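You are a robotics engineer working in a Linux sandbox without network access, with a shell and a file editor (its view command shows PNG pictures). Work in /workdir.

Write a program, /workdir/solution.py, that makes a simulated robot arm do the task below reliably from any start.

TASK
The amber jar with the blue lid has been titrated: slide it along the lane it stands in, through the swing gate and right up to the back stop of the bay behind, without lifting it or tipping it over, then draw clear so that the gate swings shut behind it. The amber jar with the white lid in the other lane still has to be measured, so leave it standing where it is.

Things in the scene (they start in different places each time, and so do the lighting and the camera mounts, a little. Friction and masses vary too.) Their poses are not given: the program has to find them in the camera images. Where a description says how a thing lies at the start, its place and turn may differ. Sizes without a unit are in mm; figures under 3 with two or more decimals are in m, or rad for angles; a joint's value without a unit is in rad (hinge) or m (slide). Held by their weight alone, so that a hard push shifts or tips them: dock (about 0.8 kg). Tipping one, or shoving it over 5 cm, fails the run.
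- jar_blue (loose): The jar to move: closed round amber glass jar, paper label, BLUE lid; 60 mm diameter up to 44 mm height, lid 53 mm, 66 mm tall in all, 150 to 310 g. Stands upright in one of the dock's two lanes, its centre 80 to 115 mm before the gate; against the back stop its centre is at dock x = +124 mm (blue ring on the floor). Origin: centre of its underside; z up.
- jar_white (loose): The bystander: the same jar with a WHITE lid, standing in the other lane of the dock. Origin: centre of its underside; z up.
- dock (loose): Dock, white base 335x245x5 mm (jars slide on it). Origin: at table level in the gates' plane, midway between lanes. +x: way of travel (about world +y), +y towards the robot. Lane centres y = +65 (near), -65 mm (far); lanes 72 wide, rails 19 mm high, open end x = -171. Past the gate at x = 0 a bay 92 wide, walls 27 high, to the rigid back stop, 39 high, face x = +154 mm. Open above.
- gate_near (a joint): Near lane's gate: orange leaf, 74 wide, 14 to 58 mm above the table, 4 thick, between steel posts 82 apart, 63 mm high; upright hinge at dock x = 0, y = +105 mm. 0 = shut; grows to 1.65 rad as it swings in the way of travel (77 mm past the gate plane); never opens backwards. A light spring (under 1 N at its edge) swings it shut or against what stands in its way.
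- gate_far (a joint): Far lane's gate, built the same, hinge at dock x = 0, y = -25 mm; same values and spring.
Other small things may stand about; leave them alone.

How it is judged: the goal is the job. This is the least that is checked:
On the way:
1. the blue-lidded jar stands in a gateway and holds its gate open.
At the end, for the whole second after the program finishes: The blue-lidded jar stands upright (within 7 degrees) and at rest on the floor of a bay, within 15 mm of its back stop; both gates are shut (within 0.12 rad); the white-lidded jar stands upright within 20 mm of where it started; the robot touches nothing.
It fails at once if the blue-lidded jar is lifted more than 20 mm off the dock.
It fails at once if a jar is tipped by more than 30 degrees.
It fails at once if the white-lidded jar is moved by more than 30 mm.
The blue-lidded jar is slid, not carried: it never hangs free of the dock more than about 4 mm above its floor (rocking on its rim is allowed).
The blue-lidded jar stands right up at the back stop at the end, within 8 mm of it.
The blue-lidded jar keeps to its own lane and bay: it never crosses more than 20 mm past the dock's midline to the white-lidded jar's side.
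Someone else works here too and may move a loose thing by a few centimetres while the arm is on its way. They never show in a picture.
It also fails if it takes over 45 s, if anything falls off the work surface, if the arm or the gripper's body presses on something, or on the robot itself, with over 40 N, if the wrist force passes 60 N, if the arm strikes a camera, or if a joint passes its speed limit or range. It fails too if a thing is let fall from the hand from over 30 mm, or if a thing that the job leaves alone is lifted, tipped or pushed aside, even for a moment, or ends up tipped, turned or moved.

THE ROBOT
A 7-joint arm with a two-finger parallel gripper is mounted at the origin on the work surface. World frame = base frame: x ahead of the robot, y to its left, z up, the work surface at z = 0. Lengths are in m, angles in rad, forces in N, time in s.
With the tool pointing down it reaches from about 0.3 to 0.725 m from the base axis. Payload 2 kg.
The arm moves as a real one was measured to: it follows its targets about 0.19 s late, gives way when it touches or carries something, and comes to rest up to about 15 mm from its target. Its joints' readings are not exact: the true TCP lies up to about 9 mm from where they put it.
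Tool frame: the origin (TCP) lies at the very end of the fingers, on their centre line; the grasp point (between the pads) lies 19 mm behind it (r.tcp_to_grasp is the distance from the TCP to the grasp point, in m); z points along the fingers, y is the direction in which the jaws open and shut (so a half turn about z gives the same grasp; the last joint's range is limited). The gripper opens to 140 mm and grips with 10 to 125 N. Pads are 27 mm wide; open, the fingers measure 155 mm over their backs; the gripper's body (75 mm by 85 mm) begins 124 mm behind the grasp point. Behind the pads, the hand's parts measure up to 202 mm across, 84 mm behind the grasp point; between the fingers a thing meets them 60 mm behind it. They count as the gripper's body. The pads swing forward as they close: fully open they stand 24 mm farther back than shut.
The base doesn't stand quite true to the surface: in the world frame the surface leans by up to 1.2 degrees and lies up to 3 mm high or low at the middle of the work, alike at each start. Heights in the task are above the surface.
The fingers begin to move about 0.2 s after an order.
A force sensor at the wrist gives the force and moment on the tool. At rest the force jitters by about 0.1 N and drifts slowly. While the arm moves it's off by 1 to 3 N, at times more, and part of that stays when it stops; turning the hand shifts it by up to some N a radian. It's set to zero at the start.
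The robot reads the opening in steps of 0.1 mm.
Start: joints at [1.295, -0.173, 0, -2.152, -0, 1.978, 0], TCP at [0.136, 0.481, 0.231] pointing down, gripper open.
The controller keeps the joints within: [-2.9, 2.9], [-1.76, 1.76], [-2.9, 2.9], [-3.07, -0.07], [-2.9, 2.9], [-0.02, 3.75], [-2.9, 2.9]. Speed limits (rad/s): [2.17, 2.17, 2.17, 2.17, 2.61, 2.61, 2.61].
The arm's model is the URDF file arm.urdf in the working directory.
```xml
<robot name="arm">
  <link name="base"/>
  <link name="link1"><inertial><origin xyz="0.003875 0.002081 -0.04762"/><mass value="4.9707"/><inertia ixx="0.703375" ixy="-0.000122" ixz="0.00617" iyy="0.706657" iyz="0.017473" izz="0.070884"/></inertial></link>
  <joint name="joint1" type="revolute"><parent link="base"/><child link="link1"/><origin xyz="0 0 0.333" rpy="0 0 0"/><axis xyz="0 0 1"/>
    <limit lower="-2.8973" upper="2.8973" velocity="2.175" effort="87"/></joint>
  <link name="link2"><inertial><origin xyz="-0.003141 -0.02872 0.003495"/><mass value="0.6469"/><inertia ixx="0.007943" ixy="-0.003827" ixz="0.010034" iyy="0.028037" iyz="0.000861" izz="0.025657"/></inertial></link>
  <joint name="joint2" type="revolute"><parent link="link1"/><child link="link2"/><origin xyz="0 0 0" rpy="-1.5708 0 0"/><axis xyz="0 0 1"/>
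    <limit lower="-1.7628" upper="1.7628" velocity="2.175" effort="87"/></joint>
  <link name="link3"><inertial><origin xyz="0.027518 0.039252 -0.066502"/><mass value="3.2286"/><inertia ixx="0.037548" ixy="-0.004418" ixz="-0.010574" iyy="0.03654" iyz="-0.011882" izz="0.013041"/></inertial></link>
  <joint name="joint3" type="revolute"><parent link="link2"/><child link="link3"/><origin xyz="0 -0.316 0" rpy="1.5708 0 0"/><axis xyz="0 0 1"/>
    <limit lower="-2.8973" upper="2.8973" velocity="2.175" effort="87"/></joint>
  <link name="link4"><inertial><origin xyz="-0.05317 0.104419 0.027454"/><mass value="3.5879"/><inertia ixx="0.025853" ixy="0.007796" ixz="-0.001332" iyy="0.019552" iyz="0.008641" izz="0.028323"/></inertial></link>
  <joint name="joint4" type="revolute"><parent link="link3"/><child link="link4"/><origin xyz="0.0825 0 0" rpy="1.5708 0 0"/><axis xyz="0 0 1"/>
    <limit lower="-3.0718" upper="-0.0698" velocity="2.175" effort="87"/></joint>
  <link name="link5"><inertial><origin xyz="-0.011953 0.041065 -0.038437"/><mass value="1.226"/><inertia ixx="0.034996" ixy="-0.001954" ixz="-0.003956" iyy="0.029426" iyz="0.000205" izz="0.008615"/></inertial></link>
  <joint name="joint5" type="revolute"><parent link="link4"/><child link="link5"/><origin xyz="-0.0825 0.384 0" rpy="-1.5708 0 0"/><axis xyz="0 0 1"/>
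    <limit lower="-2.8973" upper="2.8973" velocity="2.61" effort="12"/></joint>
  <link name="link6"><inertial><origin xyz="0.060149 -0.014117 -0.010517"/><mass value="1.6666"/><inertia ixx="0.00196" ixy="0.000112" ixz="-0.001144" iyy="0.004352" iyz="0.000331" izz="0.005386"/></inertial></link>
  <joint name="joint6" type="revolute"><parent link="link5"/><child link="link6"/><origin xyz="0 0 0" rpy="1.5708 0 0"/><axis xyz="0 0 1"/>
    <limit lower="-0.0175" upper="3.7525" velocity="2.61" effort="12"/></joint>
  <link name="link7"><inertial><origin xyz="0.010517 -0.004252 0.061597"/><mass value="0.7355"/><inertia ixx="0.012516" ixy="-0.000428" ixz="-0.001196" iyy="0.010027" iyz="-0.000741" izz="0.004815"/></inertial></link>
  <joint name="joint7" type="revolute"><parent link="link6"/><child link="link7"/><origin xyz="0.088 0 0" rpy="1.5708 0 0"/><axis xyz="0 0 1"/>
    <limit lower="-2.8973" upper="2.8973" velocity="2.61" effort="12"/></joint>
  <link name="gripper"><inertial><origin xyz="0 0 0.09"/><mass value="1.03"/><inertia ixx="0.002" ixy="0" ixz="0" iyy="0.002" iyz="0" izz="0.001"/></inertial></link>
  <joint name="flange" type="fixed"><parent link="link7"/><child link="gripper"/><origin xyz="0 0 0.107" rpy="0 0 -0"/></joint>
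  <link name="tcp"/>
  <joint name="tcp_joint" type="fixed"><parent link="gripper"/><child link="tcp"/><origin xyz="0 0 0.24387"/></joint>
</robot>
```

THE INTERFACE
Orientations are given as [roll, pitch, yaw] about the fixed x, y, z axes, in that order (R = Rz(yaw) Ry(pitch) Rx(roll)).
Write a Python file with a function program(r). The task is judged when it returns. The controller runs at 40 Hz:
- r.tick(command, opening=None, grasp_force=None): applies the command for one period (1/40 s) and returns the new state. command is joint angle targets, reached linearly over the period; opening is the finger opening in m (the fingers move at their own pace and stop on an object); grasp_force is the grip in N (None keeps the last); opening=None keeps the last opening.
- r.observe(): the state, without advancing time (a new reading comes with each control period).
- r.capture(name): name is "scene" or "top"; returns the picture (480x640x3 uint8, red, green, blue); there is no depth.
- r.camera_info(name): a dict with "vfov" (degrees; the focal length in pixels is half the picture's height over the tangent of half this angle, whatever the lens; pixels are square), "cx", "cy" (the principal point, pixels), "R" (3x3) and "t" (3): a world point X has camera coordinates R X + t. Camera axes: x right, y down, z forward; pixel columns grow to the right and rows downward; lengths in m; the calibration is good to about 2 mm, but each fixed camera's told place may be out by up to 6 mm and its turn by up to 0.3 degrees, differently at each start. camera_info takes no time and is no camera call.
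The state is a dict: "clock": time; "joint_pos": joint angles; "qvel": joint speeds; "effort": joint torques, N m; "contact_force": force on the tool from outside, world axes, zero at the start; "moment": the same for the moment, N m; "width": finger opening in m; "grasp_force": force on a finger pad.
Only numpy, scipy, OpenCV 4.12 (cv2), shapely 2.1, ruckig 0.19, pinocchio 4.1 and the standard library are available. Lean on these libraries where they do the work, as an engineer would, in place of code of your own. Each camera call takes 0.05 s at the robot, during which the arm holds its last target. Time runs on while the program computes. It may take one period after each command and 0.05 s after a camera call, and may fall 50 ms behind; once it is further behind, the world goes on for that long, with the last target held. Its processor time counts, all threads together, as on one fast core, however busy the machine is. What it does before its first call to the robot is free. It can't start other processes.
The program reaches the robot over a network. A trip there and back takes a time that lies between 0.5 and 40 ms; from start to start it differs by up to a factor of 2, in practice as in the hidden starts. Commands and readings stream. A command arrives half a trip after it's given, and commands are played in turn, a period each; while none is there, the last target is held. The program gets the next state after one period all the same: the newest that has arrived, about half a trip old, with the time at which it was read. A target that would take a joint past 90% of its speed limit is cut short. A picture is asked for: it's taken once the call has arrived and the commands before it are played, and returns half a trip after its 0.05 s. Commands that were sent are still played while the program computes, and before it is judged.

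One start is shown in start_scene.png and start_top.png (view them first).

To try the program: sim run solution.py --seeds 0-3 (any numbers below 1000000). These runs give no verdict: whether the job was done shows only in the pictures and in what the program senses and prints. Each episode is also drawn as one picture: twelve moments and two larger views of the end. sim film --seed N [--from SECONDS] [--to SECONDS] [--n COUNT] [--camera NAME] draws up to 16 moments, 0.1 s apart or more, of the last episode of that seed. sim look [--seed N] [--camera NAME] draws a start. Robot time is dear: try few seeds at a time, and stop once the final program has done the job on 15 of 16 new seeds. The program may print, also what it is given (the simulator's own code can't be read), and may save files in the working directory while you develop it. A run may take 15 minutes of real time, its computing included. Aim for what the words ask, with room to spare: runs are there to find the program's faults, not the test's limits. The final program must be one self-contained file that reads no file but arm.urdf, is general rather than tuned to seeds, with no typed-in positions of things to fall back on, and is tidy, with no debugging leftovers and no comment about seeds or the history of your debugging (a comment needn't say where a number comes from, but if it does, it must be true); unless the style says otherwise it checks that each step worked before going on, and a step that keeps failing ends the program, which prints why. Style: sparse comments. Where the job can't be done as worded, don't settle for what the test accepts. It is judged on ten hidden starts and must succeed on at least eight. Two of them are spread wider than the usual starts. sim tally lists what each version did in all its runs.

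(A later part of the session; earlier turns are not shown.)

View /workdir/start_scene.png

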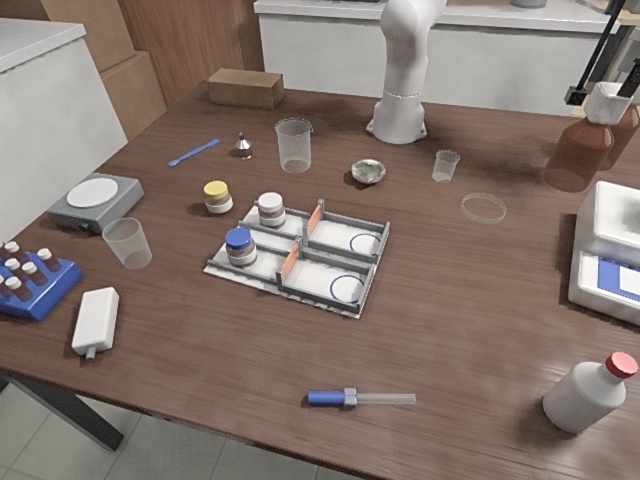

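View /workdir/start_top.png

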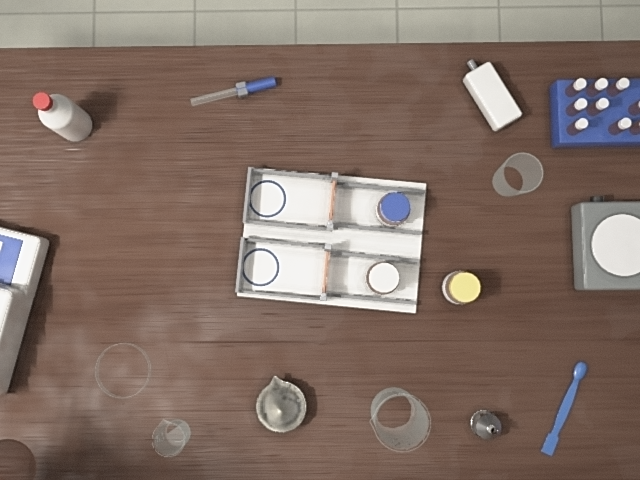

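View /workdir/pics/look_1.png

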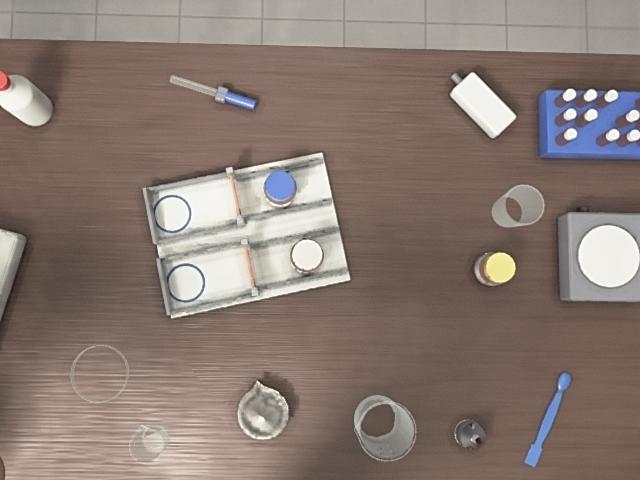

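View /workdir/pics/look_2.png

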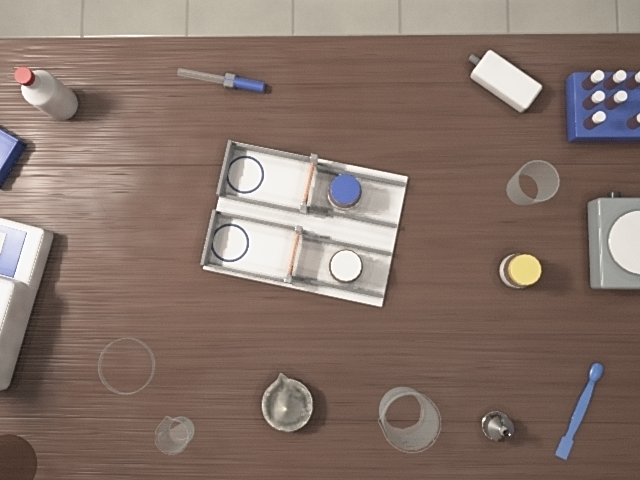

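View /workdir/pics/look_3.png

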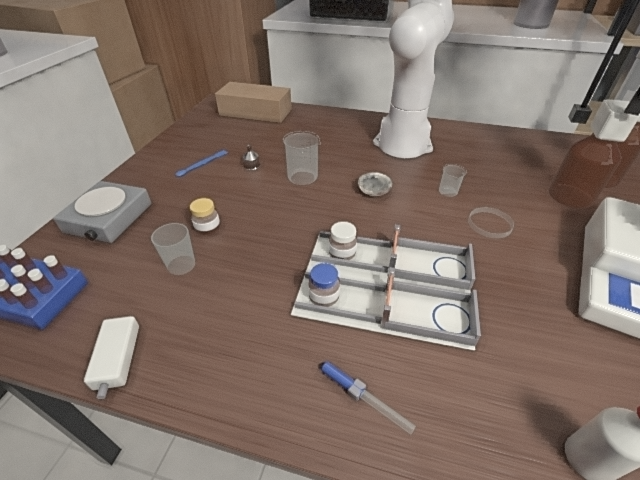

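```bash
cd /workdir; mkdir -p data; cat > probe.py <<'E'
import numpy as np, pinocchio as pin, pickle
M=pin.buildModelFromUrdf('arm.urdf');D=M.createData();F=M.getFrameId('tcp')
def fk(q):
    pin.framesForwardKinematics(M,D,np.array(q));return D.oMf[F].copy()
def ik(q,p,R):
    q=q.copy()
    for _ in range(4):
        T=fk(q);e=np.r_[p-T.translation,pin.log3(R@T.rotation.T)]
        J=pin.computeFrameJacobian(M,D,q,F,pin.LOCAL_WORLD_ALIGNED)
        q+=J.T@np.linalg.solve(J@J.T+1e-5*np.eye(6),e)
    return q
def program(r):
    s=r.observe();print(s);q=np.array(s['joint_pos'])
    info={n:r.camera_info(n) for n in('top','scene')};print(info)
    for n in info:print(n,-np.array(info[n]['R']).T@info[n]['t'])
    shots=[];log=[]
    def shot():shots.append(dict(s=r.observe(),**{n:r.capture(n) for n in info}))
    shot();p=fk(q).translation.copy();y=1.295
    for g,T in (((.5,.2,.2),2.5),((.5,.2,.11),1.2),((.55,-.05,.11),2),((.55,.15,.11),4)):
        g=np.array(g);n=int(T*40)
        for i in range(n+30):
            u=min(1,(i+1)/n);u=u*u*(3-2*u);t=p+(g-p)*u
            q=ik(q,t,pin.rpy.rpyToMatrix(np.pi,0,y+(np.pi/2-y)*u));s=r.tick(q,0.03,20);log.append((t,q,s))
        p=g;y=np.pi/2;T=fk(s['joint_pos']);print(g,(T.translation-g)*1e3,pin.rpy.matrixToRpy(T.rotation),s['contact_force'],s['width']);shot()
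    pickle.dump((info,shots,log),open('data/probe.pkl','wb'))
E
sim run probe.py --seeds 1; ls data pics
```

```text
seed 1: ran (14.62 s)
  peaks (forces smoothed over 0.04 s; joint_speed as a share of its limit): {'wrist_N': 0.86, 'joint_speed': 0.26}
  printed:
    {'clock': 0.0, 'joint_pos': array([ 1.29500068e+00, -1.73697620e-01,  7.17983027e-07, -2.15316055e+00,
            7.86322186e-07,  1.97847059e+00, -1.38448421e-06]), 'qvel': array([-0.00323614, -0.00038508,  0.00459501,  0.00353707,  0.00280005,
            0.00330027,  0.00168828]), 'effort': array([  0.06947039, -25.67905156,  -0.05428902,  24.01071402,
             0.66960094,   2.5631857 ,   0.08408371]), 'contact_force': array([0., 0., 0.]), 'moment': array([ 0.00605637, -0.01385669,  0.00409964]), 'grasp_force': 0.0, 'width': 0.140049}
    {'top': {'vfov': 41.30659162494975, 'cx': 304.60638168587116, 'cy': 243.62953173261863, 'R': array([[ 0.01415512, -0.99977996,  0.01548105],
           [-0.99446299, -0.01568882, -0.10390964],
           [ 0.10412966, -0.01392448, -0.99446625]]), 't': array([-0.11829135,  0.55984337,  1.11727262])}, 'scene': {'vfov': 66.34791971003865, 'cx': 320.4657433177562, 'cy': 245.3766589384959, 'R': array([[-0.24833154,  0.96865778, -0.00579289],
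           [ 0.70945906,  0.17780336, -0.68194853],
           [-0.65954475, -0.17345915, -0.73137722]]), 't': array([ 0.24729855, -0.37350902,  1.14699471])}}
    top [ 0.44207672 -0.0939246   1.17109431]
    scene [1.08289573 0.02582022 0.58560445]
    [0.5 0.2 0.2] [-7.14057047 -4.46834355 -2.24151146] [-3.13565124  0.01291273  1.56182174] [-0.00935679  0.52899368  0.03604698] 0.029952
    [0.5  0.2  0.11] [-5.02679725 -2.744287    0.09482464] [-3.12992798  0.01940859  1.56353443] [0.31905703 0.35769669 0.24170767] 0.029952
    [ 0.55 -0.05  0.11] [-7.44574157  1.0458753  -1.54395171] [-3.13354885e+00  2.93836103e-03  1.56267098e+00] [0.39141081 0.42683936 0.27496182] 0.029952
    [0.55 0.15 0.11] [-2.17328273 -5.97209839 -1.9065763 ] [3.13521862e+00 2.43171633e-03 1.58208085e+00] [0.16761965 0.32097883 0.36033152] 0.029952
seed 1 drawn, picture: /workdir/pics/film_1_1.png
1 run
data:
probe.pkl

pics:
film_1_1.png
look_1.png
look_2.png
look_3.png
```

```bash
cd /workdir; cat > /tmp/v.py <<'E'
import pickle,cv2,numpy as np,sys
sys.path.insert(0,'.')
from probe import fk
info,shots,log=pickle.load(open('data/probe.pkl','rb'))
def pr(n,X):
    i=info[n];c=i['R']@X+i['t'];f=240/np.tan(np.radians(i['vfov']/2));return c[:2]/c[2]*f+[i['cx'],i['cy']]
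rows=[]
for s in shots[2:]:
    T=fk(s['s']['joint_pos']);row=[]
    for n in info:
        im=s[n][...,::-1].copy();row.append(im)
    u=pr('scene',T.translation);x,y=u.astype(int)
    c=cv2.resize(im[y-90:y+30,x-60:x+60],None,fx=4,fy=4,interpolation=cv2.INTER_CUBIC);cv2.circle(c,(242,362),3,(0,0,255))
    rows.append(np.hstack(row+[c]))
cv2.imwrite('/tmp/a.png',np.vstack(rows))
for t,q,s in log[::10]:print(round(s['clock'],2),(t*1e3).round(1),((fk(s['joint_pos']).translation-t)*1e3).round(1),((s['joint_pos']-q)*1e3).round(0),s['contact_force'].round(1))
E
python3 /tmp/v.py
```

View /tmp/a.png

View /workdir/pics/film_1_1.png

```text
0.15 [136.1 480.5 230.6] [-0.1  0.1  0. ] [ 0.  1.  0.  1.  0. -1.  0.] [0.  0.1 0. ]
0.4 [148.2 471.1 229.6] [-11.9   8.7   0.4] [11. 17. 16. 20.  3. -5. 36.] [-0.3  0.4  0.1]
0.65 [177.4 448.7 227.2] [-27.1  22.1  -1.5] [ 25.  49.  38.  49.  14. -13.  85.] [-0.5  1.  -1. ]
0.9 [219.3 416.4 223.6] [-33.8  29.4  -1.3] [ 31.  60.  52.  60.  24. -22. 112.] [-0.2  1.   0. ]
1.15 [269.4 377.8 219.4] [-38.8  31.3   0.9] [ 35.  45.  63.  49.  30. -31. 130.] [-1.4 -0.3 -1.5]
1.4 [323.5 336.1 214.9] [-41.5  31.6   1.8] [ 36.  19.  69.  23.  29. -32. 142.] [ 0.9  0.8 -0.5]
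1.65 [377.1 294.7 210.4] [-42.9  29.6   2.7] [ 32. -17.  70. -11.  19. -29. 145.] [-0.4  2.  -0.5]
1.9 [425.9 257.1 206.2] [-45.7  24.5   2.3] [ 25. -64.  63. -58.   2. -18. 140.] [0.5 0.5 1. ]
2.15 [465.6 226.5 202.9] [-40.3  17.4   1.5] [ 21. -81.  49. -75. -24. -10. 126.] [ 0.8  1.6 -0.6]
2.4 [491.7 206.4 200.7] [-29.1   7.4   0.3] [ 16. -70.  30. -66. -42.  -6.  97.] [ 0.9 -0.5  0.9]
2.65 [500. 200. 200.] [-14.7  -2.2  -1.4] [  5. -37.  11. -37. -28.  -5.  46.] [0.9 0.2 0.5]
2.9 [500. 200. 200.] [-7.7 -4.7 -2.5] [  0. -16.   5. -20. -20.  -5.  25.] [ 0.1  0.6 -0.1]
3.15 [500. 200. 200.] [-7.2 -4.5 -2.3] [  0. -15.   5. -18. -20.  -5.  24.] [0.2 0.4 0.1]
3.52 [500.  200.  199.9] [-7.1 -4.5 -2.1] [  0. -15.   5. -18. -20.  -5.  23.] [0.1 0.5 0.1]
3.77 [500. 200. 188.] [-7.3 -4.3  9.2] [  1. -26.   7.   2. -25. -35.  28.] [0.2 0.7 0. ]
4.03 [500.  200.  163.4] [-5.6 -2.4 23. ] [  3. -35.   8.  29. -33. -71.  35.] [-0.6  0.7  0.2]
4.28 [500.  200.  135.9] [-5.4 -1.9 23.3] [  4. -37.   7.  30. -39. -74.  40.] [1.1 0.6 0.1]
4.53 [500.  200.  115.2] [-5.7 -2.1 16.2] [  3. -29.   5.  19. -37. -59.  38.] [1.4 0.8 0. ]
4.78 [500. 200. 110.] [-5.7 -2.6  3.2] [  2.  -7.   4.   6. -23. -30.  29.] [ 0.5  0.3 -0.2]
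5.03 [500. 200. 110.] [-5.2 -2.7  0.1] [  2.  -1.   4.   4. -19. -23.  26.] [0.3 0.2 0.2]
5.28 [500. 200. 110.] [-5.  -2.7  0.1] [  1.  -1.   4.   4. -19. -22.  25.] [0.5 0.4 0.4]
5.65 [500.2 199.  110. ] [-5.2 -1.7  0.1] [  2.  -0.   5.   5. -19. -22.  27.] [0.3 0.4 0.3]
5.9 [503.5 182.3 110. ] [-7.5 12.2  0.1] [ 15.   8.  18.  15. -14. -25.  49.] [-0.4  1.4 -0. ]
6.15 [510.  149.9 110. ] [-8.  24.5 -0.9] [ 27.  20.  27.  25.  -7. -27.  69.] [ 0.5  1.3 -0.1]
6.4 [518.5 107.5 110. ] [-7.5 30.  -2.9] [ 33.  26.  32.  25.  -5. -25.  81.] [0.4 1.9 0.5]
6.65 [527.8  61.  110. ] [-7.8 31.4 -3.2] [ 36.  18.  34.  15. -14. -22.  92.] [ 0.3 -0.3 -0.1]
6.9 [536.8  16.2 110. ] [-10.   28.8  -2.2] [ 36.  -6.  30.  -5. -33. -17.  99.] [ 0.6  0.2 -0.7]
7.15 [544.2 -20.9 110. ] [-14.6  25.5  -1.1] [ 33. -36.  22. -32. -44.  -9.  91.] [-0.1  1.7 -0. ]
7.4 [548.9 -44.6 110. ] [-13.8  17.3   0.3] [ 22. -46.  13. -39. -41.  -2.  68.] [ 0.1 -0.5  0.1]
7.65 [550. -50. 110.] [-9.6  4.  -0.7] [  3. -28.   7. -26. -26.   0.  33.] [ 0.3 -0.7  0.2]
7.9 [550. -50. 110.] [-7.8  1.2 -1.6] [ -1. -18.   7. -20. -22.   0.  25.] [0.4 0.6 0.1]
8.15 [550. -50. 110.] [-7.5  1.  -1.6] [ -1. -18.   7. -19. -21.   0.  25.] [0.5 0.4 0.3]
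8.53 [550.  -49.8 110. ] [-7.4  0.8 -1.5] [ -2. -17.   6. -19. -21.   0.  24.] [0.4 0.3 0.1]
8.78 [550.  -46.3 110. ] [-7.4 -2.7 -1.5] [ -6. -16.   4. -17. -20.  -0.  17.] [0.3 0.3 0.2]
9.03 [550.  -38.8 110. ] [-7.4 -9.4 -1.6] [-14. -13.  -0. -15. -16.  -1.   1.] [ 0.2 -0.2 -0.1]
9.28 [550. -28. 110.] [ -6.9 -12.9  -1.8] [-18. -10.  -3. -13. -12.  -2. -20.] [ 0.2  0.5 -0.1]
9.53 [550.  -14.4 110. ] [ -6.3 -14.6  -2.1] [-20.  -6.  -5. -11.  -9.  -3. -31.] [-0.1  0.4 -0.2]
9.78 [550.    1.3 110. ] [ -5.9 -15.8  -2.6] [-21.  -4.  -6. -10.  -5.  -3. -35.] [-0.1 -0.1  0.6]
10.03 [550.   18.6 110. ] [ -5.9 -16.7  -3.1] [-22.  -4.  -7. -11.  -3.  -3. -38.] [0.6 0.1 0. ]
10.28 [550.   36.9 110. ] [ -6.1 -17.2  -3.4] [-22.  -6.  -8. -14.  -3.  -2. -39.] [ 0.7 -0.7  0.4]
10.53 [550.   55.6 110. ] [ -6.1 -17.3  -3. ] [-22. -10.  -8. -17.  -5.  -1. -38.] [ 0.3 -0.4 -0.2]
10.78 [550.   74.2 110. ] [ -6.2 -17.   -2.2] [-21. -16.  -8. -22.  -8.   2. -36.] [-0.2  0.9  0.1]
11.03 [550.   91.9 110. ] [ -6.4 -16.7  -1.3] [-20. -22.  -7. -27. -12.   4. -33.] [-0.3 -0.   0.2]
11.28 [550.  108.4 110. ] [ -6.  -16.6  -1.2] [-18. -25.  -6. -30. -16.   8. -29.] [0.5 0.7 0. ]
11.53 [550.  122.9 110. ] [ -5.3 -15.7  -1.3] [-17. -25.  -5. -31. -19.  11. -25.] [ 0.5 -0.3 -0.4]
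11.78 [550.  134.8 110. ] [ -4.4 -14.   -1.5] [-15. -24.  -3. -31. -18.  14. -22.] [ 0.3  0.4 -0.1]
12.03 [550.  143.7 110. ] [ -3.7 -11.9  -1.6] [-12. -22.  -2. -30. -18.  16. -18.] [ 1. -0.  0.]
12.28 [550.  148.9 110. ] [-3.  -9.2 -1.8] [-10. -19.   0. -28. -17.  18. -14.] [ 0.3  0.6 -0.1]
12.53 [550. 150. 110.] [-2.4 -6.4 -1.9] [ -7. -16.   3. -25. -15.  18.  -9.] [0.2 0.4 0.5]
12.78 [550. 150. 110.] [-2.2 -6.  -1.9] [ -7. -15.   3. -24. -15.  18.  -9.] [0.2 0.4 0.4]
13.03 [550. 150. 110.] [-2.2 -6.  -1.9] [ -7. -15.   3. -24. -15.  18.  -9.] [0.2 0.5 0.4]
```

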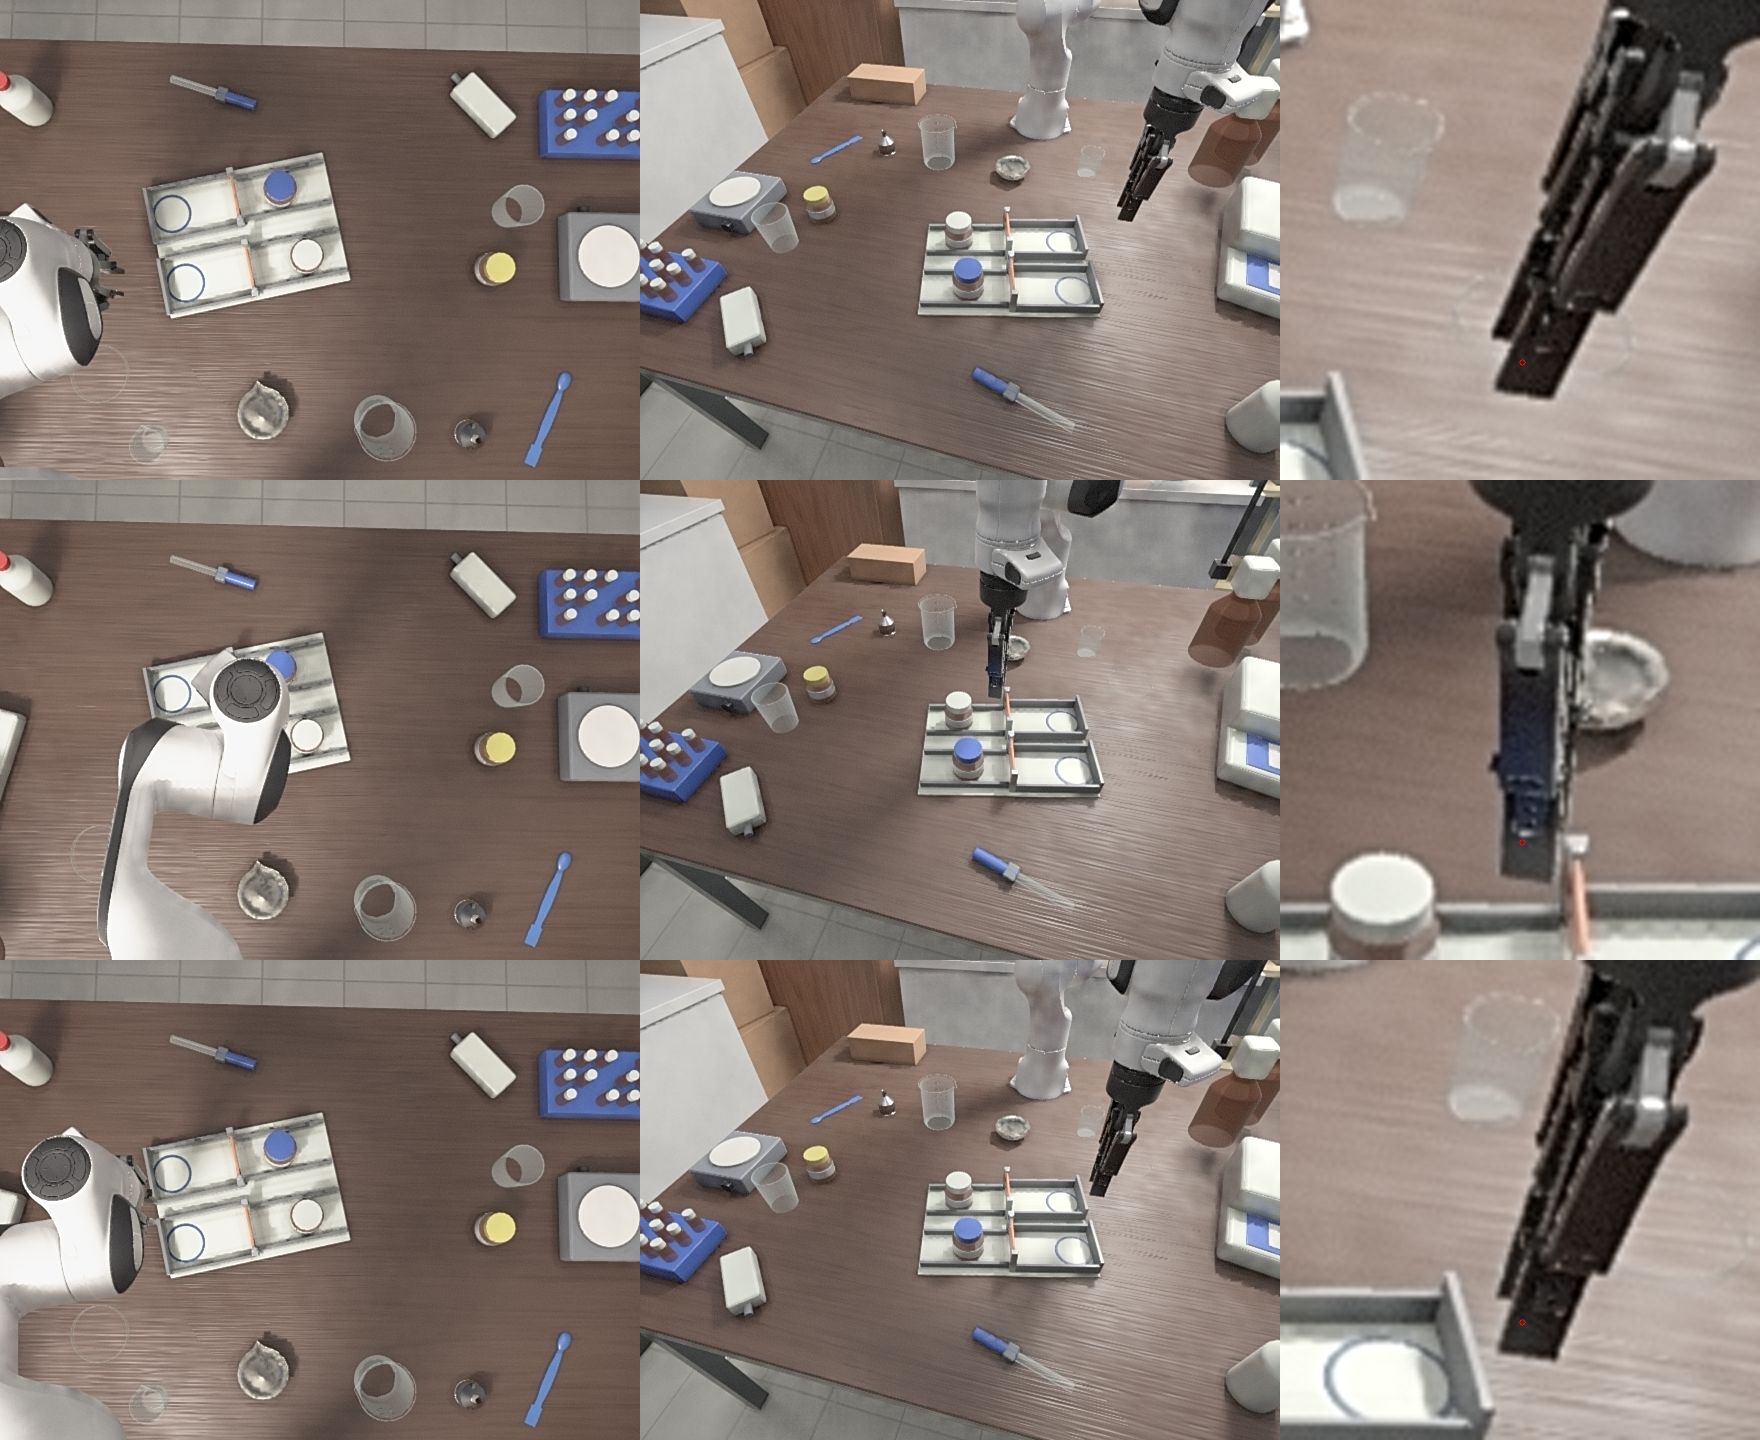

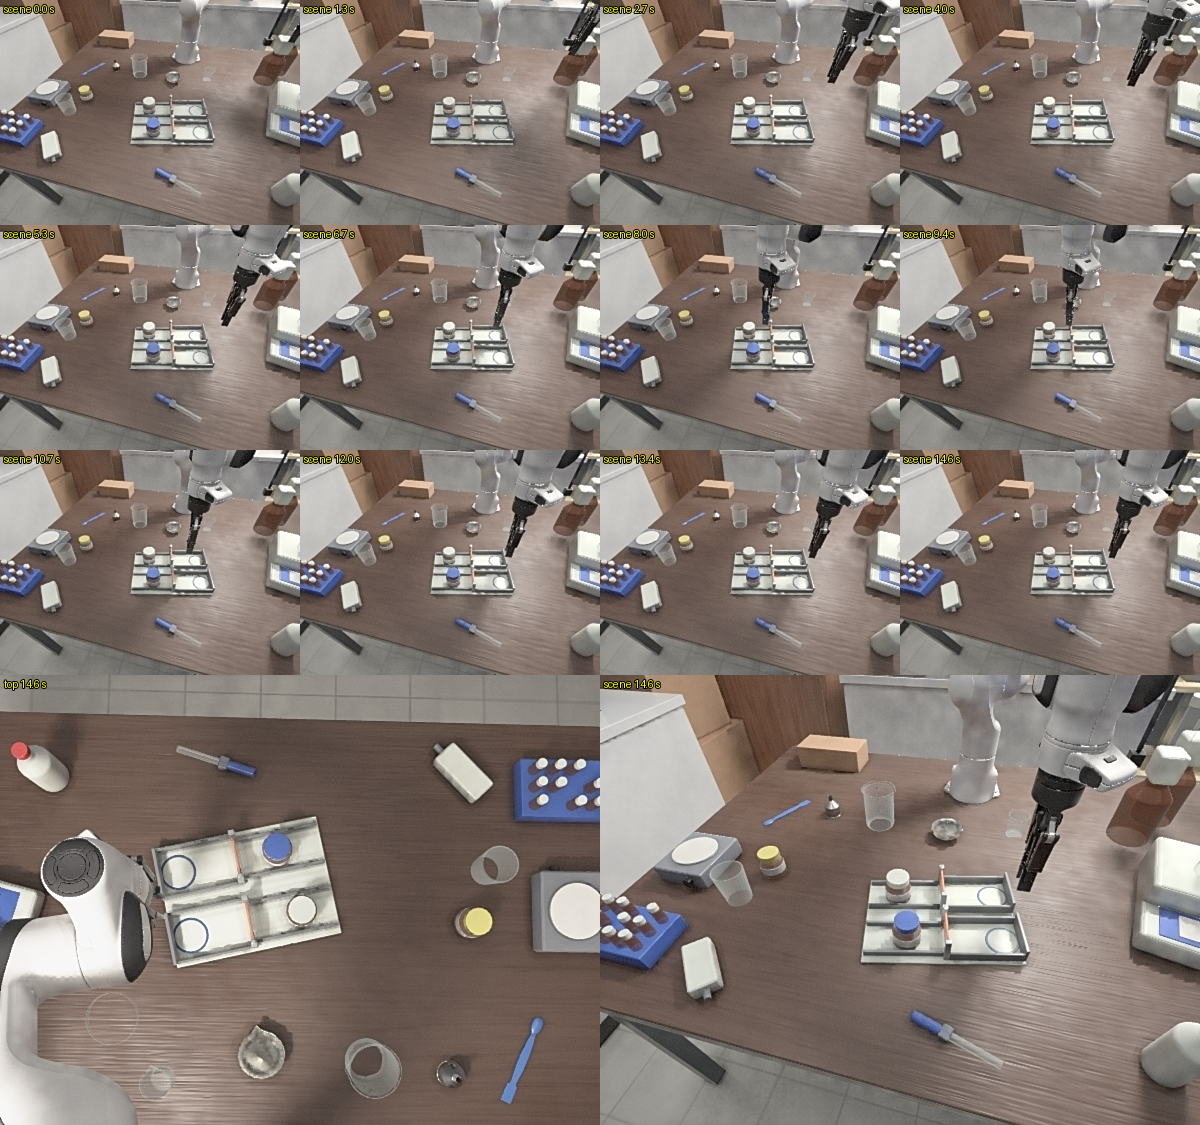

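```bash
cd /workdir; cat > solution.py <<'E'
"""Slide the blue-lidded jar through its gate to the back stop.

The slightly parted fingertips form a fork that pushes the jar low down and centres it.
"""
from collections import deque

import cv2
import numpy as np
import pinocchio as pin
from ruckig import InputParameter, Ruckig, Trajectory
from scipy.ndimage import gaussian_filter1d, map_coordinates
from scipy.optimize import least_squares

DT = 1 / 40

# Dock frame and jar, m.
FLOOR_Z = 0.005
BASE_X = (-0.171, 0.164)
BASE_HALF_WIDTH = 0.1225
LANES_Y = (0.065, -0.065)
HOME_X = 0.124
RING_RADIUS = 0.033
LEAF_Z = 0.045
JAR_RADIUS = 0.030
LID_RADIUS = 0.0265
LID_Z = (0.057, 0.071)

# The push, m.
FORK_OPENING = 0.030
PAD_WIDTH = 0.027
FORK_REACH = PAD_WIDTH / 2 + np.sqrt(JAR_RADIUS**2 - (FORK_OPENING / 2)**2)
ENTRY_GAP = 0.017
PUSH_Z = 0.026
HOVER_Z = 0.105
CHECKPOINTS_X = (-0.040, 0.005, 0.106)
HOME_TOLERANCE = 0.004

BLOCKED_FORCE = 7.0
STOP_FORCE = 2.5
SHUT_ANGLE = 0.10
ATTEMPTS = 3
LAST_ATTEMPT_TIME = 28.0


class StepFailed(Exception):
    pass


def rot(angle):
    c, s = np.cos(angle), np.sin(angle)
    return np.array([[c, -s], [s, c]])


def to_world(pose, xy):
    return np.asarray(xy) @ rot(pose[2]).T + pose[:2]


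def to_dock(pose, xy):
    return (np.asarray(xy) - pose[:2]) @ rot(pose[2])


def lane_of(jar):
    return min(LANES_Y, key=lambda y: abs(y - jar[1]))


class Camera:
    def __init__(self, info):
        self.R, self.t = np.array(info["R"]), np.array(info["t"])
        self.focal = 240 / np.tan(np.radians(info["vfov"]) / 2)
        self.centre = np.array([info["cx"], info["cy"]])
        self.eye = -self.R.T @ self.t

    def project(self, xy, z):
        p = xy @ self.R[:, :2].T + z * self.R[:, 2] + self.t
        return self.focal * p[..., :2] / p[..., 2:] + self.centre

    def on_plane(self, pixels, z):
        rays = (pixels - self.centre) / self.focal @ self.R[:2] + self.R[2]
        return self.eye[:2] + rays[..., :2] * (z - self.eye[2]) / rays[..., 2:]


def search_dock(camera, image):
    """Rough (x, y, yaw) of a bright rectangle that carries thin blue rings."""
    cell, half = 0.003, 78
    grid = np.moveaxis(np.mgrid[0.05:1.05:cell, -0.56:0.56:cell], 0, -1)
    red, _, blue = cv2.split(image.astype(np.float32))
    thin_blue = cv2.morphologyEx(np.maximum(blue - red, 0), cv2.MORPH_TOPHAT, np.ones((7, 7)))
    pixels = camera.project(grid, FLOOR_Z).astype(np.float32)
    bright = cv2.remap(np.log(np.maximum(np.minimum(red, blue), np.median(blue))), pixels, None,
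                       cv2.INTER_LINEAR, borderMode=cv2.BORDER_REPLICATE)
    lines = cv2.remap(np.clip(thin_blue / 20, 0, 1), pixels, None, cv2.INTER_LINEAR)
    lines = cv2.GaussianBlur(lines, (0, 0), 1)

    patch = np.moveaxis(np.mgrid[-half:half + 1, -half:half + 1], 0, -1) * cell
    found = []
    for yaw in np.radians(np.arange(45, 136, 2.5)):
        x, y = np.moveaxis(patch @ rot(yaw), -1, 0)
        outside = np.maximum.reduce([BASE_X[0] - x, x - BASE_X[1], abs(y) - BASE_HALF_WIDTH])
        base, surround = outside < 0, (outside > 0) & (outside < 0.025)
        rings = abs(np.hypot(x - HOME_X, abs(y) - LANES_Y[0]) - RING_RADIUS) < 0.002
        score = sum(cv2.matchTemplate(layer, kernel.astype(np.float32), cv2.TM_CCORR)
                    for layer, kernel in ((bright, base / base.sum() - surround / surround.sum()),
                                          (lines, rings / rings.sum())))
        _, peak, _, (col, row) = cv2.minMaxLoc(score)
        found.append((peak, *grid[row + half, col + half], yaw))
    return np.array(max(found)[1:])


def dock_features():
    """Points on the rings and the base's bare edges: place, outward normal, is a ring."""
    rows = [(BASE_X[0], y, -1, 0, 0) for y in np.linspace(-0.115, 0.115, 40)]
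    for side, lane in zip((1, -1), LANES_Y):
        rows += [(x, side * BASE_HALF_WIDTH, 0, side, 0) for x in np.linspace(-0.165, -0.02, 30)]
        for angle in np.linspace(0, 2 * np.pi, 40, endpoint=False):
            c, s = np.cos(angle), np.sin(angle)
            rows.append((HOME_X + RING_RADIUS * c, lane + RING_RADIUS * s, c, s, 1))
    rows = np.array(rows)
    return rows[:, :2], rows[:, 2:4], rows[:, 4] > 0


def fit_dock(camera, image, pose):
    points, normals, is_ring = dock_features()
    away = np.sum((points - to_dock(pose, camera.eye[:2])) * normals, axis=1)
    behind_rail = ~is_ring & (normals[:, 1] != 0) & (away > 0.5 * camera.eye[2])
    grey = image.mean(axis=2)
    for reach in (0.010, 0.006, 0.004):
        steps = np.arange(-reach - 0.005, reach + 0.005, 0.00025)
        probes = to_world(pose, points[:, None] + steps[:, None] * normals[:, None])
        u, v = np.moveaxis(camera.project(probes, FLOOR_Z), -1, 0)
        profile = map_coordinates(grey, [v, u], order=1, mode="nearest")
        dip = 80 * gaussian_filter1d(profile, 6, order=2, truncate=6)
        drop = -15 * gaussian_filter1d(profile, 5, order=1)
        contrast = np.where(is_ring[:, None], dip, drop) * (abs(steps) <= reach)
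        seen = (contrast.max(axis=1) > 20) & ~behind_rail
        if seen.sum() < 50:
            raise StepFailed("the dock is not to be seen")
        hits = probes[seen, contrast[seen].argmax(axis=1)]
        fit = least_squares(
            lambda p: 1000 * np.sum((to_dock(p, hits) - points[seen]) * normals[seen], axis=1),
            pose, loss="cauchy", f_scale=200 * reach)
        pose = fit.x
    matched = is_ring[seen][abs(fit.fun) < 2.5]
    if matched.sum() < 15 or (~matched).sum() < 25:
        raise StepFailed("the picture does not match the dock")
    return pose


def find_jar(camera, image, pose):
    """Centre of the blue lid in the dock frame; the hand may hide part of it."""
    red, green, blue = cv2.split(image.astype(np.float32))
    mask = (blue > 1.35 * red) & (blue > 1.2 * green) & (blue - red > 28)
    mask = cv2.morphologyEx(mask.astype(np.uint8), cv2.MORPH_OPEN,
                            cv2.getStructuringElement(cv2.MORPH_ELLIPSE, (5, 5)))
    blobs = []
    for contour in cv2.findContours(mask, cv2.RETR_EXTERNAL, cv2.CHAIN_APPROX_NONE)[0]:
        outline = to_dock(pose, camera.on_plane(contour[:, 0], LID_Z[1]))
        middle = outline.mean(axis=0)
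        size = cv2.contourArea(outline.astype(np.float32)) / (np.pi * LID_RADIUS**2)
        if 0.25 < size < 1.8 and BASE_X[0] < middle[0] < BASE_X[1] and abs(middle[1]) < BASE_HALF_WIDTH:
            blobs.append((size, outline, middle))
    if not blobs:
        raise StepFailed("no blue lid is to be seen on the dock")
    _, outline, centre = max(blobs, key=lambda blob: blob[0])

    # Seen aslant, the lid's side stretches its disc towards the camera.
    side = (to_dock(pose, camera.eye[:2]) - centre) * np.ptp(LID_Z) / (camera.eye[2] - LID_Z[0])

    def misfit(c):
        along = np.clip((outline - c) @ side / (side @ side + 1e-12), 0, 1)
        out = 1000 * (np.linalg.norm(outline - c - along[:, None] * side, axis=1) - LID_RADIUS)
        return np.where(out > 0, out, 2 * np.tanh(out / 2))

    return least_squares(misfit, centre).x


def gate_angle(camera, image, pose, lane):
    red, green, blue = cv2.split(image.astype(np.float32))
    v, u = np.nonzero((red - blue > 35) & (red - green > 18))
    points = to_dock(pose, camera.on_plane(np.c_[u, v], LEAF_Z)) - (0, lane)
    leaf = points[(points[:, 0] > -0.02) & (points[:, 0] < 0.075) & (abs(points[:, 1]) < 0.034)]
    if len(leaf) < 12:
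        raise StepFailed("a gate's leaf is not across its lane")
    dx, dy = cv2.fitLine((1000 * leaf).astype(np.float32), cv2.DIST_HUBER, 0, 0.01, 0.01)[:2, 0]
    return np.arctan2(abs(dx), abs(dy))


class Vision:
    """Keeps the dock's world pose and the jar's place in the dock frame."""

    def __init__(self, r):
        self.r = r
        self.cameras = {name: Camera(r.camera_info(name)) for name in ("top", "scene")}

    def _measure(self, name, guess=None):
        camera = self.cameras[name]
        for tries_left in (2, 1, 0):
            image = self.r.capture(name)
            try:
                pose = fit_dock(camera, image, search_dock(camera, image) if guess is None else guess)
                return pose, find_jar(camera, image, pose)
            except StepFailed:
                if not tries_left:
                    raise
                guess = None

    def survey(self):
        """Both cameras, with the arm out of the way."""
        self.top_pose, self.jar = self._measure("top")
        self.scene_pose, scene_jar = self._measure("scene")
        difference = self.top_pose - self.scene_pose
        self.jar_bias = self.jar - scene_jar
        if np.linalg.norm(difference[:2]) > 0.035 or np.linalg.norm(self.jar_bias) > 0.012:
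            raise StepFailed("the two cameras disagree")
        # Weighted to the top camera, which hardly depends on the surface's height.
        self.pose_bias = difference * (0.7, 0.5, 0.8)
        self.dock = self.scene_pose + self.pose_bias

    def track(self, search=False):
        """The scene camera alone, as the arm hides the dock from above."""
        self.scene_pose, jar = self._measure("scene", None if search else self.scene_pose)
        self.dock = self.scene_pose + self.pose_bias
        self.jar = jar + self.jar_bias

    def gate_angles(self):
        image = self.r.capture("top")
        return [gate_angle(self.cameras["top"], image, self.top_pose, lane) for lane in LANES_Y]


class Arm:
    """Straight moves of the downward-pointing tool; poses are (x, y, z, yaw)."""

    LAG_TICKS = 8
    TRIM_GAIN = 2.5
    TRIM_LIMIT = 0.045

    def __init__(self, r):
        self.r = r
        self.model = pin.buildModelFromUrdf("arm.urdf")
        self.data = self.model.createData()
        self.tcp = self.model.getFrameId("tcp")
        self.state = r.observe()
        self.q = np.array(self.state["joint_pos"])
        self.trim = np.zeros(7)
        self.sent = deque([self.q] * self.LAG_TICKS, self.LAG_TICKS)
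        self.forces = deque([np.array(self.state["contact_force"])], 4)
        self.opening = None
        self.target = self.pose

    def _frame(self, q):
        pin.framesForwardKinematics(self.model, self.data, np.asarray(q))
        return self.data.oMf[self.tcp]

    @property
    def pose(self):
        frame = self._frame(self.state["joint_pos"])
        return np.r_[frame.translation, np.arctan2(frame.rotation[1, 0], frame.rotation[0, 0])]

    @property
    def force(self):
        return np.mean(self.forces, axis=0)

    def _step(self, target):
        rotation = pin.rpy.rpyToMatrix(np.pi, 0, target[3])
        q = self.q
        for _ in range(4):
            frame = self._frame(q)
            error = np.r_[target[:3] - frame.translation, pin.log3(rotation @ frame.rotation.T)]
            J = pin.computeFrameJacobian(self.model, self.data, q, self.tcp, pin.LOCAL_WORLD_ALIGNED)
            J[:, 2] = 0  # keeps the elbow upright
            q = q + J.T @ np.linalg.solve(J @ J.T + 1e-4 * np.eye(6), error)
            q = np.clip(q, self.model.lowerPositionLimit + 0.1, self.model.upperPositionLimit - 0.1)
        self.q, self.target = q, target
        self.state = self.r.tick(q + self.trim, self.opening)
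        self.forces.append(np.array(self.state["contact_force"]))
        # Integral action takes out the offset at which the arm would come to rest.
        self.trim += self.TRIM_GAIN * DT * (self.sent[0] - self.state["joint_pos"])
        self.trim = np.clip(self.trim, -self.TRIM_LIMIT, self.TRIM_LIMIT)
        self.sent.append(q)

    def move(self, goal, speed, max_force=15.0, settle=0.8):
        """Returns False, having stopped, if the force changes by more than max_force."""
        start, rest_force = self.target, self.force
        length = max(np.linalg.norm((goal - start) * (1, 1, 1, 0.2)), 1e-4)
        plan, profile = InputParameter(1), Trajectory(1)
        plan.current_position, plan.target_position = [0.0], [length]
        plan.max_velocity, plan.max_acceleration, plan.max_jerk = [speed], [0.8], [5.0]
        Ruckig(1).calculate(plan, profile)
        for t in np.arange(DT, profile.duration + settle + DT, DT):
            share = profile.at_time(min(t, profile.duration))[0][0] / length
            self._step(start + share * (goal - start))
            if np.linalg.norm(self.force - rest_force) > max_force:
                self._step(np.r_[self.pose[:3], self.target[3]])
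                self.sent.extend([self.q] * self.LAG_TICKS)
                return False
            if t >= profile.duration and np.linalg.norm((self.pose - goal)[:3]) < 0.0015:
                break
        return True

    def travel(self, goal, speed, settle=0.8):
        if not self.move(goal, speed, settle=settle):
            raise StepFailed("the hand met something on its way")

    def wait(self, seconds):
        for _ in range(round(seconds / DT)):
            self._step(self.target)


class Job:
    def __init__(self, r):
        self.arm = Arm(r)
        self.vision = Vision(r)
        self.park = self.arm.pose + (0, 0, 0.04, 0)
        self.hand_bias = np.zeros(2)

    def behind(self, jar, z=PUSH_Z):
        """The tool pose at which the fork cradles a jar standing at this place on the dock."""
        dock = self.vision.dock
        return np.r_[to_world(dock, jar + self.hand_bias - (FORK_REACH, 0)), z, dock[2]]

    def over_dock(self):
        return np.r_[self.vision.dock[:2], self.park[2] - 0.05, self.vision.dock[2]]

    def approach(self):
        self.arm.travel(self.park, 0.2, settle=0)
        self.arm.opening = FORK_OPENING
        self.arm.travel(self.over_dock(), 0.4, settle=0)

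    def hover(self):
        """Looks again from above the entry point, as things may have been moved meanwhile."""
        for _ in range(4):
            goal = self.behind(self.vision.jar - (ENTRY_GAP, 0), HOVER_Z)
            self.arm.travel(goal, 0.25)
            self.vision.track(search=True)
            moved = self.behind(self.vision.jar - (ENTRY_GAP, 0), HOVER_Z) - goal
            if np.linalg.norm(moved[:2]) < 0.004:
                return
        raise StepFailed("the jar keeps moving")

    def descend(self):
        before = to_world(self.vision.dock, self.vision.jar)
        if not self.arm.move(self.behind(self.vision.jar - (ENTRY_GAP, 0)), 0.06, max_force=5.0):
            raise StepFailed("the fingers met something on the way down")
        self.vision.track()
        ahead, aside = (to_world(self.vision.dock, self.vision.jar) - before) @ rot(self.vision.dock[2])
        if ahead < -ENTRY_GAP or abs(aside) > 0.010:
            raise StepFailed("the jar is no longer in front of the fingers")

    def push_through_gate(self):
        lane = lane_of(self.vision.jar)
        for x in CHECKPOINTS_X:
            if self.vision.jar[0] > x - 0.010:
                continue
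            if not self.arm.move(self.behind((x, lane)), 0.05, BLOCKED_FORCE):
                raise StepFailed("the push is blocked")
            self.vision.track()
            jar = self.vision.jar
            if abs(jar[0] - x) > 0.022 or abs(jar[1] - lane) > 0.022:
                raise StepFailed("the jar did not follow the fingers")
            # The cradled jar shows where the hand truly is; sideways only until the gate presses on it.
            bias = to_dock(self.vision.dock, self.arm.pose[:2]) + (FORK_REACH, 0) - jar
            self.hand_bias[0] = bias[0]
            if x < 0:
                self.hand_bias[1] = bias[1]

    def push_home(self):
        lane = lane_of(self.vision.jar)
        felt = not self.arm.move(self.behind((HOME_X + 0.006, lane)), 0.015, STOP_FORCE)
        print("back stop felt" if felt else "pushed the full way without feeling the back stop")

    def lift_out(self):
        if self.arm.target[2] < HOVER_Z - 0.001:
            back = self.arm.target - np.r_[rot(self.arm.target[3]) @ (0.007, 0), 0, 0]
            self.arm.move(back, 0.04, BLOCKED_FORCE)
            self.arm.travel(np.r_[self.arm.target[:2], HOVER_Z, self.arm.target[3]], 0.10, settle=0.2)

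    def withdraw(self):
        self.arm.travel(self.over_dock(), 0.3, settle=0)
        self.arm.travel(self.park, 0.4, settle=0.2)

    def verify(self):
        self.vision.survey()
        gap = HOME_X - self.vision.jar[0]
        if gap > HOME_TOLERANCE:
            raise StepFailed(f"the jar stands {1000 * gap:.0f} mm short of the back stop")
        angle = max(self.vision.gate_angles())
        if angle > SHUT_ANGLE:
            raise StepFailed(f"a gate stands {angle:.2f} rad open")
        print(f"done: jar {1000 * gap:.1f} mm from the back stop, gates within {angle:.2f} rad of shut")

    def run(self):
        self.vision.survey()
        for attempt in range(1, ATTEMPTS + 1):
            try:
                if np.linalg.norm((self.arm.target - self.park)[:2]) < 0.01:
                    self.approach()
                self.hover()
                self.descend()
                self.push_through_gate()
                self.push_home()
                self.lift_out()
                self.withdraw()
                self.verify()
                return
            except StepFailed as failure:
                print(f"attempt {attempt}: {failure}")
                self.lift_out()
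            if self.arm.state["clock"] > LAST_ATTEMPT_TIME:
                raise StepFailed("no time is left for another attempt")
        raise StepFailed("every attempt failed")


def program(r):
    try:
        Job(r).run()
    except StepFailed as failure:
        print(f"stopped: {failure}")
E
cat > /tmp/t.py <<'E'
import pickle,sys,time
sys.path.insert(0,'.')
from solution import *
import solution as S
np.set_printoptions(precision=1,suppress=True)
def overlay(cam,im,pose,jar):
    c=cam.project(pose[:2],0).astype(int);o=np.maximum(c-[125,105],0)
    v=cv2.resize(im[o[1]:o[1]+200,o[0]:o[0]+250,::-1],None,fx=4,fy=4,interpolation=cv2.INTER_CUBIC)
    a=np.linspace(0,6.28,24);cir=jar+LID_RADIUS*np.c_[np.cos(a),np.sin(a)]
    for P,z in((dock_features()[0],FLOOR_Z),(cir,LID_Z[0]),(cir,LID_Z[1])):
        for u in cam.project(to_world(pose,P),z):cv2.circle(v,tuple(((u-o+.5)*4).astype(int)),1,(0,0,255),-1)
    return v
if __name__=='__main__':
  info,shots,log=pickle.load(open('data/probe.pkl','rb'))
  out=[]
  for n in info:
    cam=Camera(info[n])
    for k,s in enumerate(shots):
      try:
        t=time.process_time();g=search_dock(cam,s[n]);t1=time.process_time();p=fit_dock(cam,s[n],g);j=find_jar(cam,s[n],p)
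        print(n,g*1e3,p*1e3,j*1e3,round(t1-t,2),round(time.process_time()-t1,2),[gate_angle(cam,s[n],p,l) for l in LANES_Y] if n=='top' else '')
        if k==0:out.append(overlay(cam,s[n],p,j))
      except StepFailed as e:print(n,k,e)
  cv2.imwrite('/tmp/a.png',np.hstack(out))
E
python3 /tmp/t.py
```

View /tmp/a.png

```text
top [ 581.    1. 1789.] [ 580.3   -0.4 1793.7] [-79.7 -62.4] 0.13 0.03 [np.float32(0.0032528203), np.float32(0.011679248)]
top [ 581.    1. 1789.] [ 580.2   -0.3 1793.7] [-79.9 -62.4] 0.12 0.03 [np.float32(0.00551577), np.float32(0.0028940002)]
top [ 581.    1. 1789.] [ 580.2   -0.3 1793.8] [-79.2 -61.8] 0.12 0.03 [np.float32(0.0039308826), np.float32(0.0028992456)]
top 3 a gate's leaf is not across its lane
top [ 581.    1. 1789.] [ 580.2   -0.3 1793.9] [-79.7 -62.2] 0.12 0.03 [np.float32(0.0032894176), np.float32(0.0015109341)]
scene [ 587.   -8. 1789.] [ 587.6   -6.6 1800.1] [-79.3 -68.5] 0.12 0.03 
scene [ 587.   -8. 1789.] [ 587.6   -6.6 1800.1] [-79.  -68.4] 0.11 0.03 
scene [ 587.   -8. 1789.] [ 587.8   -6.6 1800.4] [-78.9 -68.2] 0.12 0.03 
scene [ 587.   -8. 1789.] [ 587.7   -6.6 1800. ] [-79.3 -68.5] 0.12 0.03 
scene [ 587.   -8. 1789.] [ 587.7   -6.6 1800.2] [-79.2 -68.4] 0.12 0.03
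```

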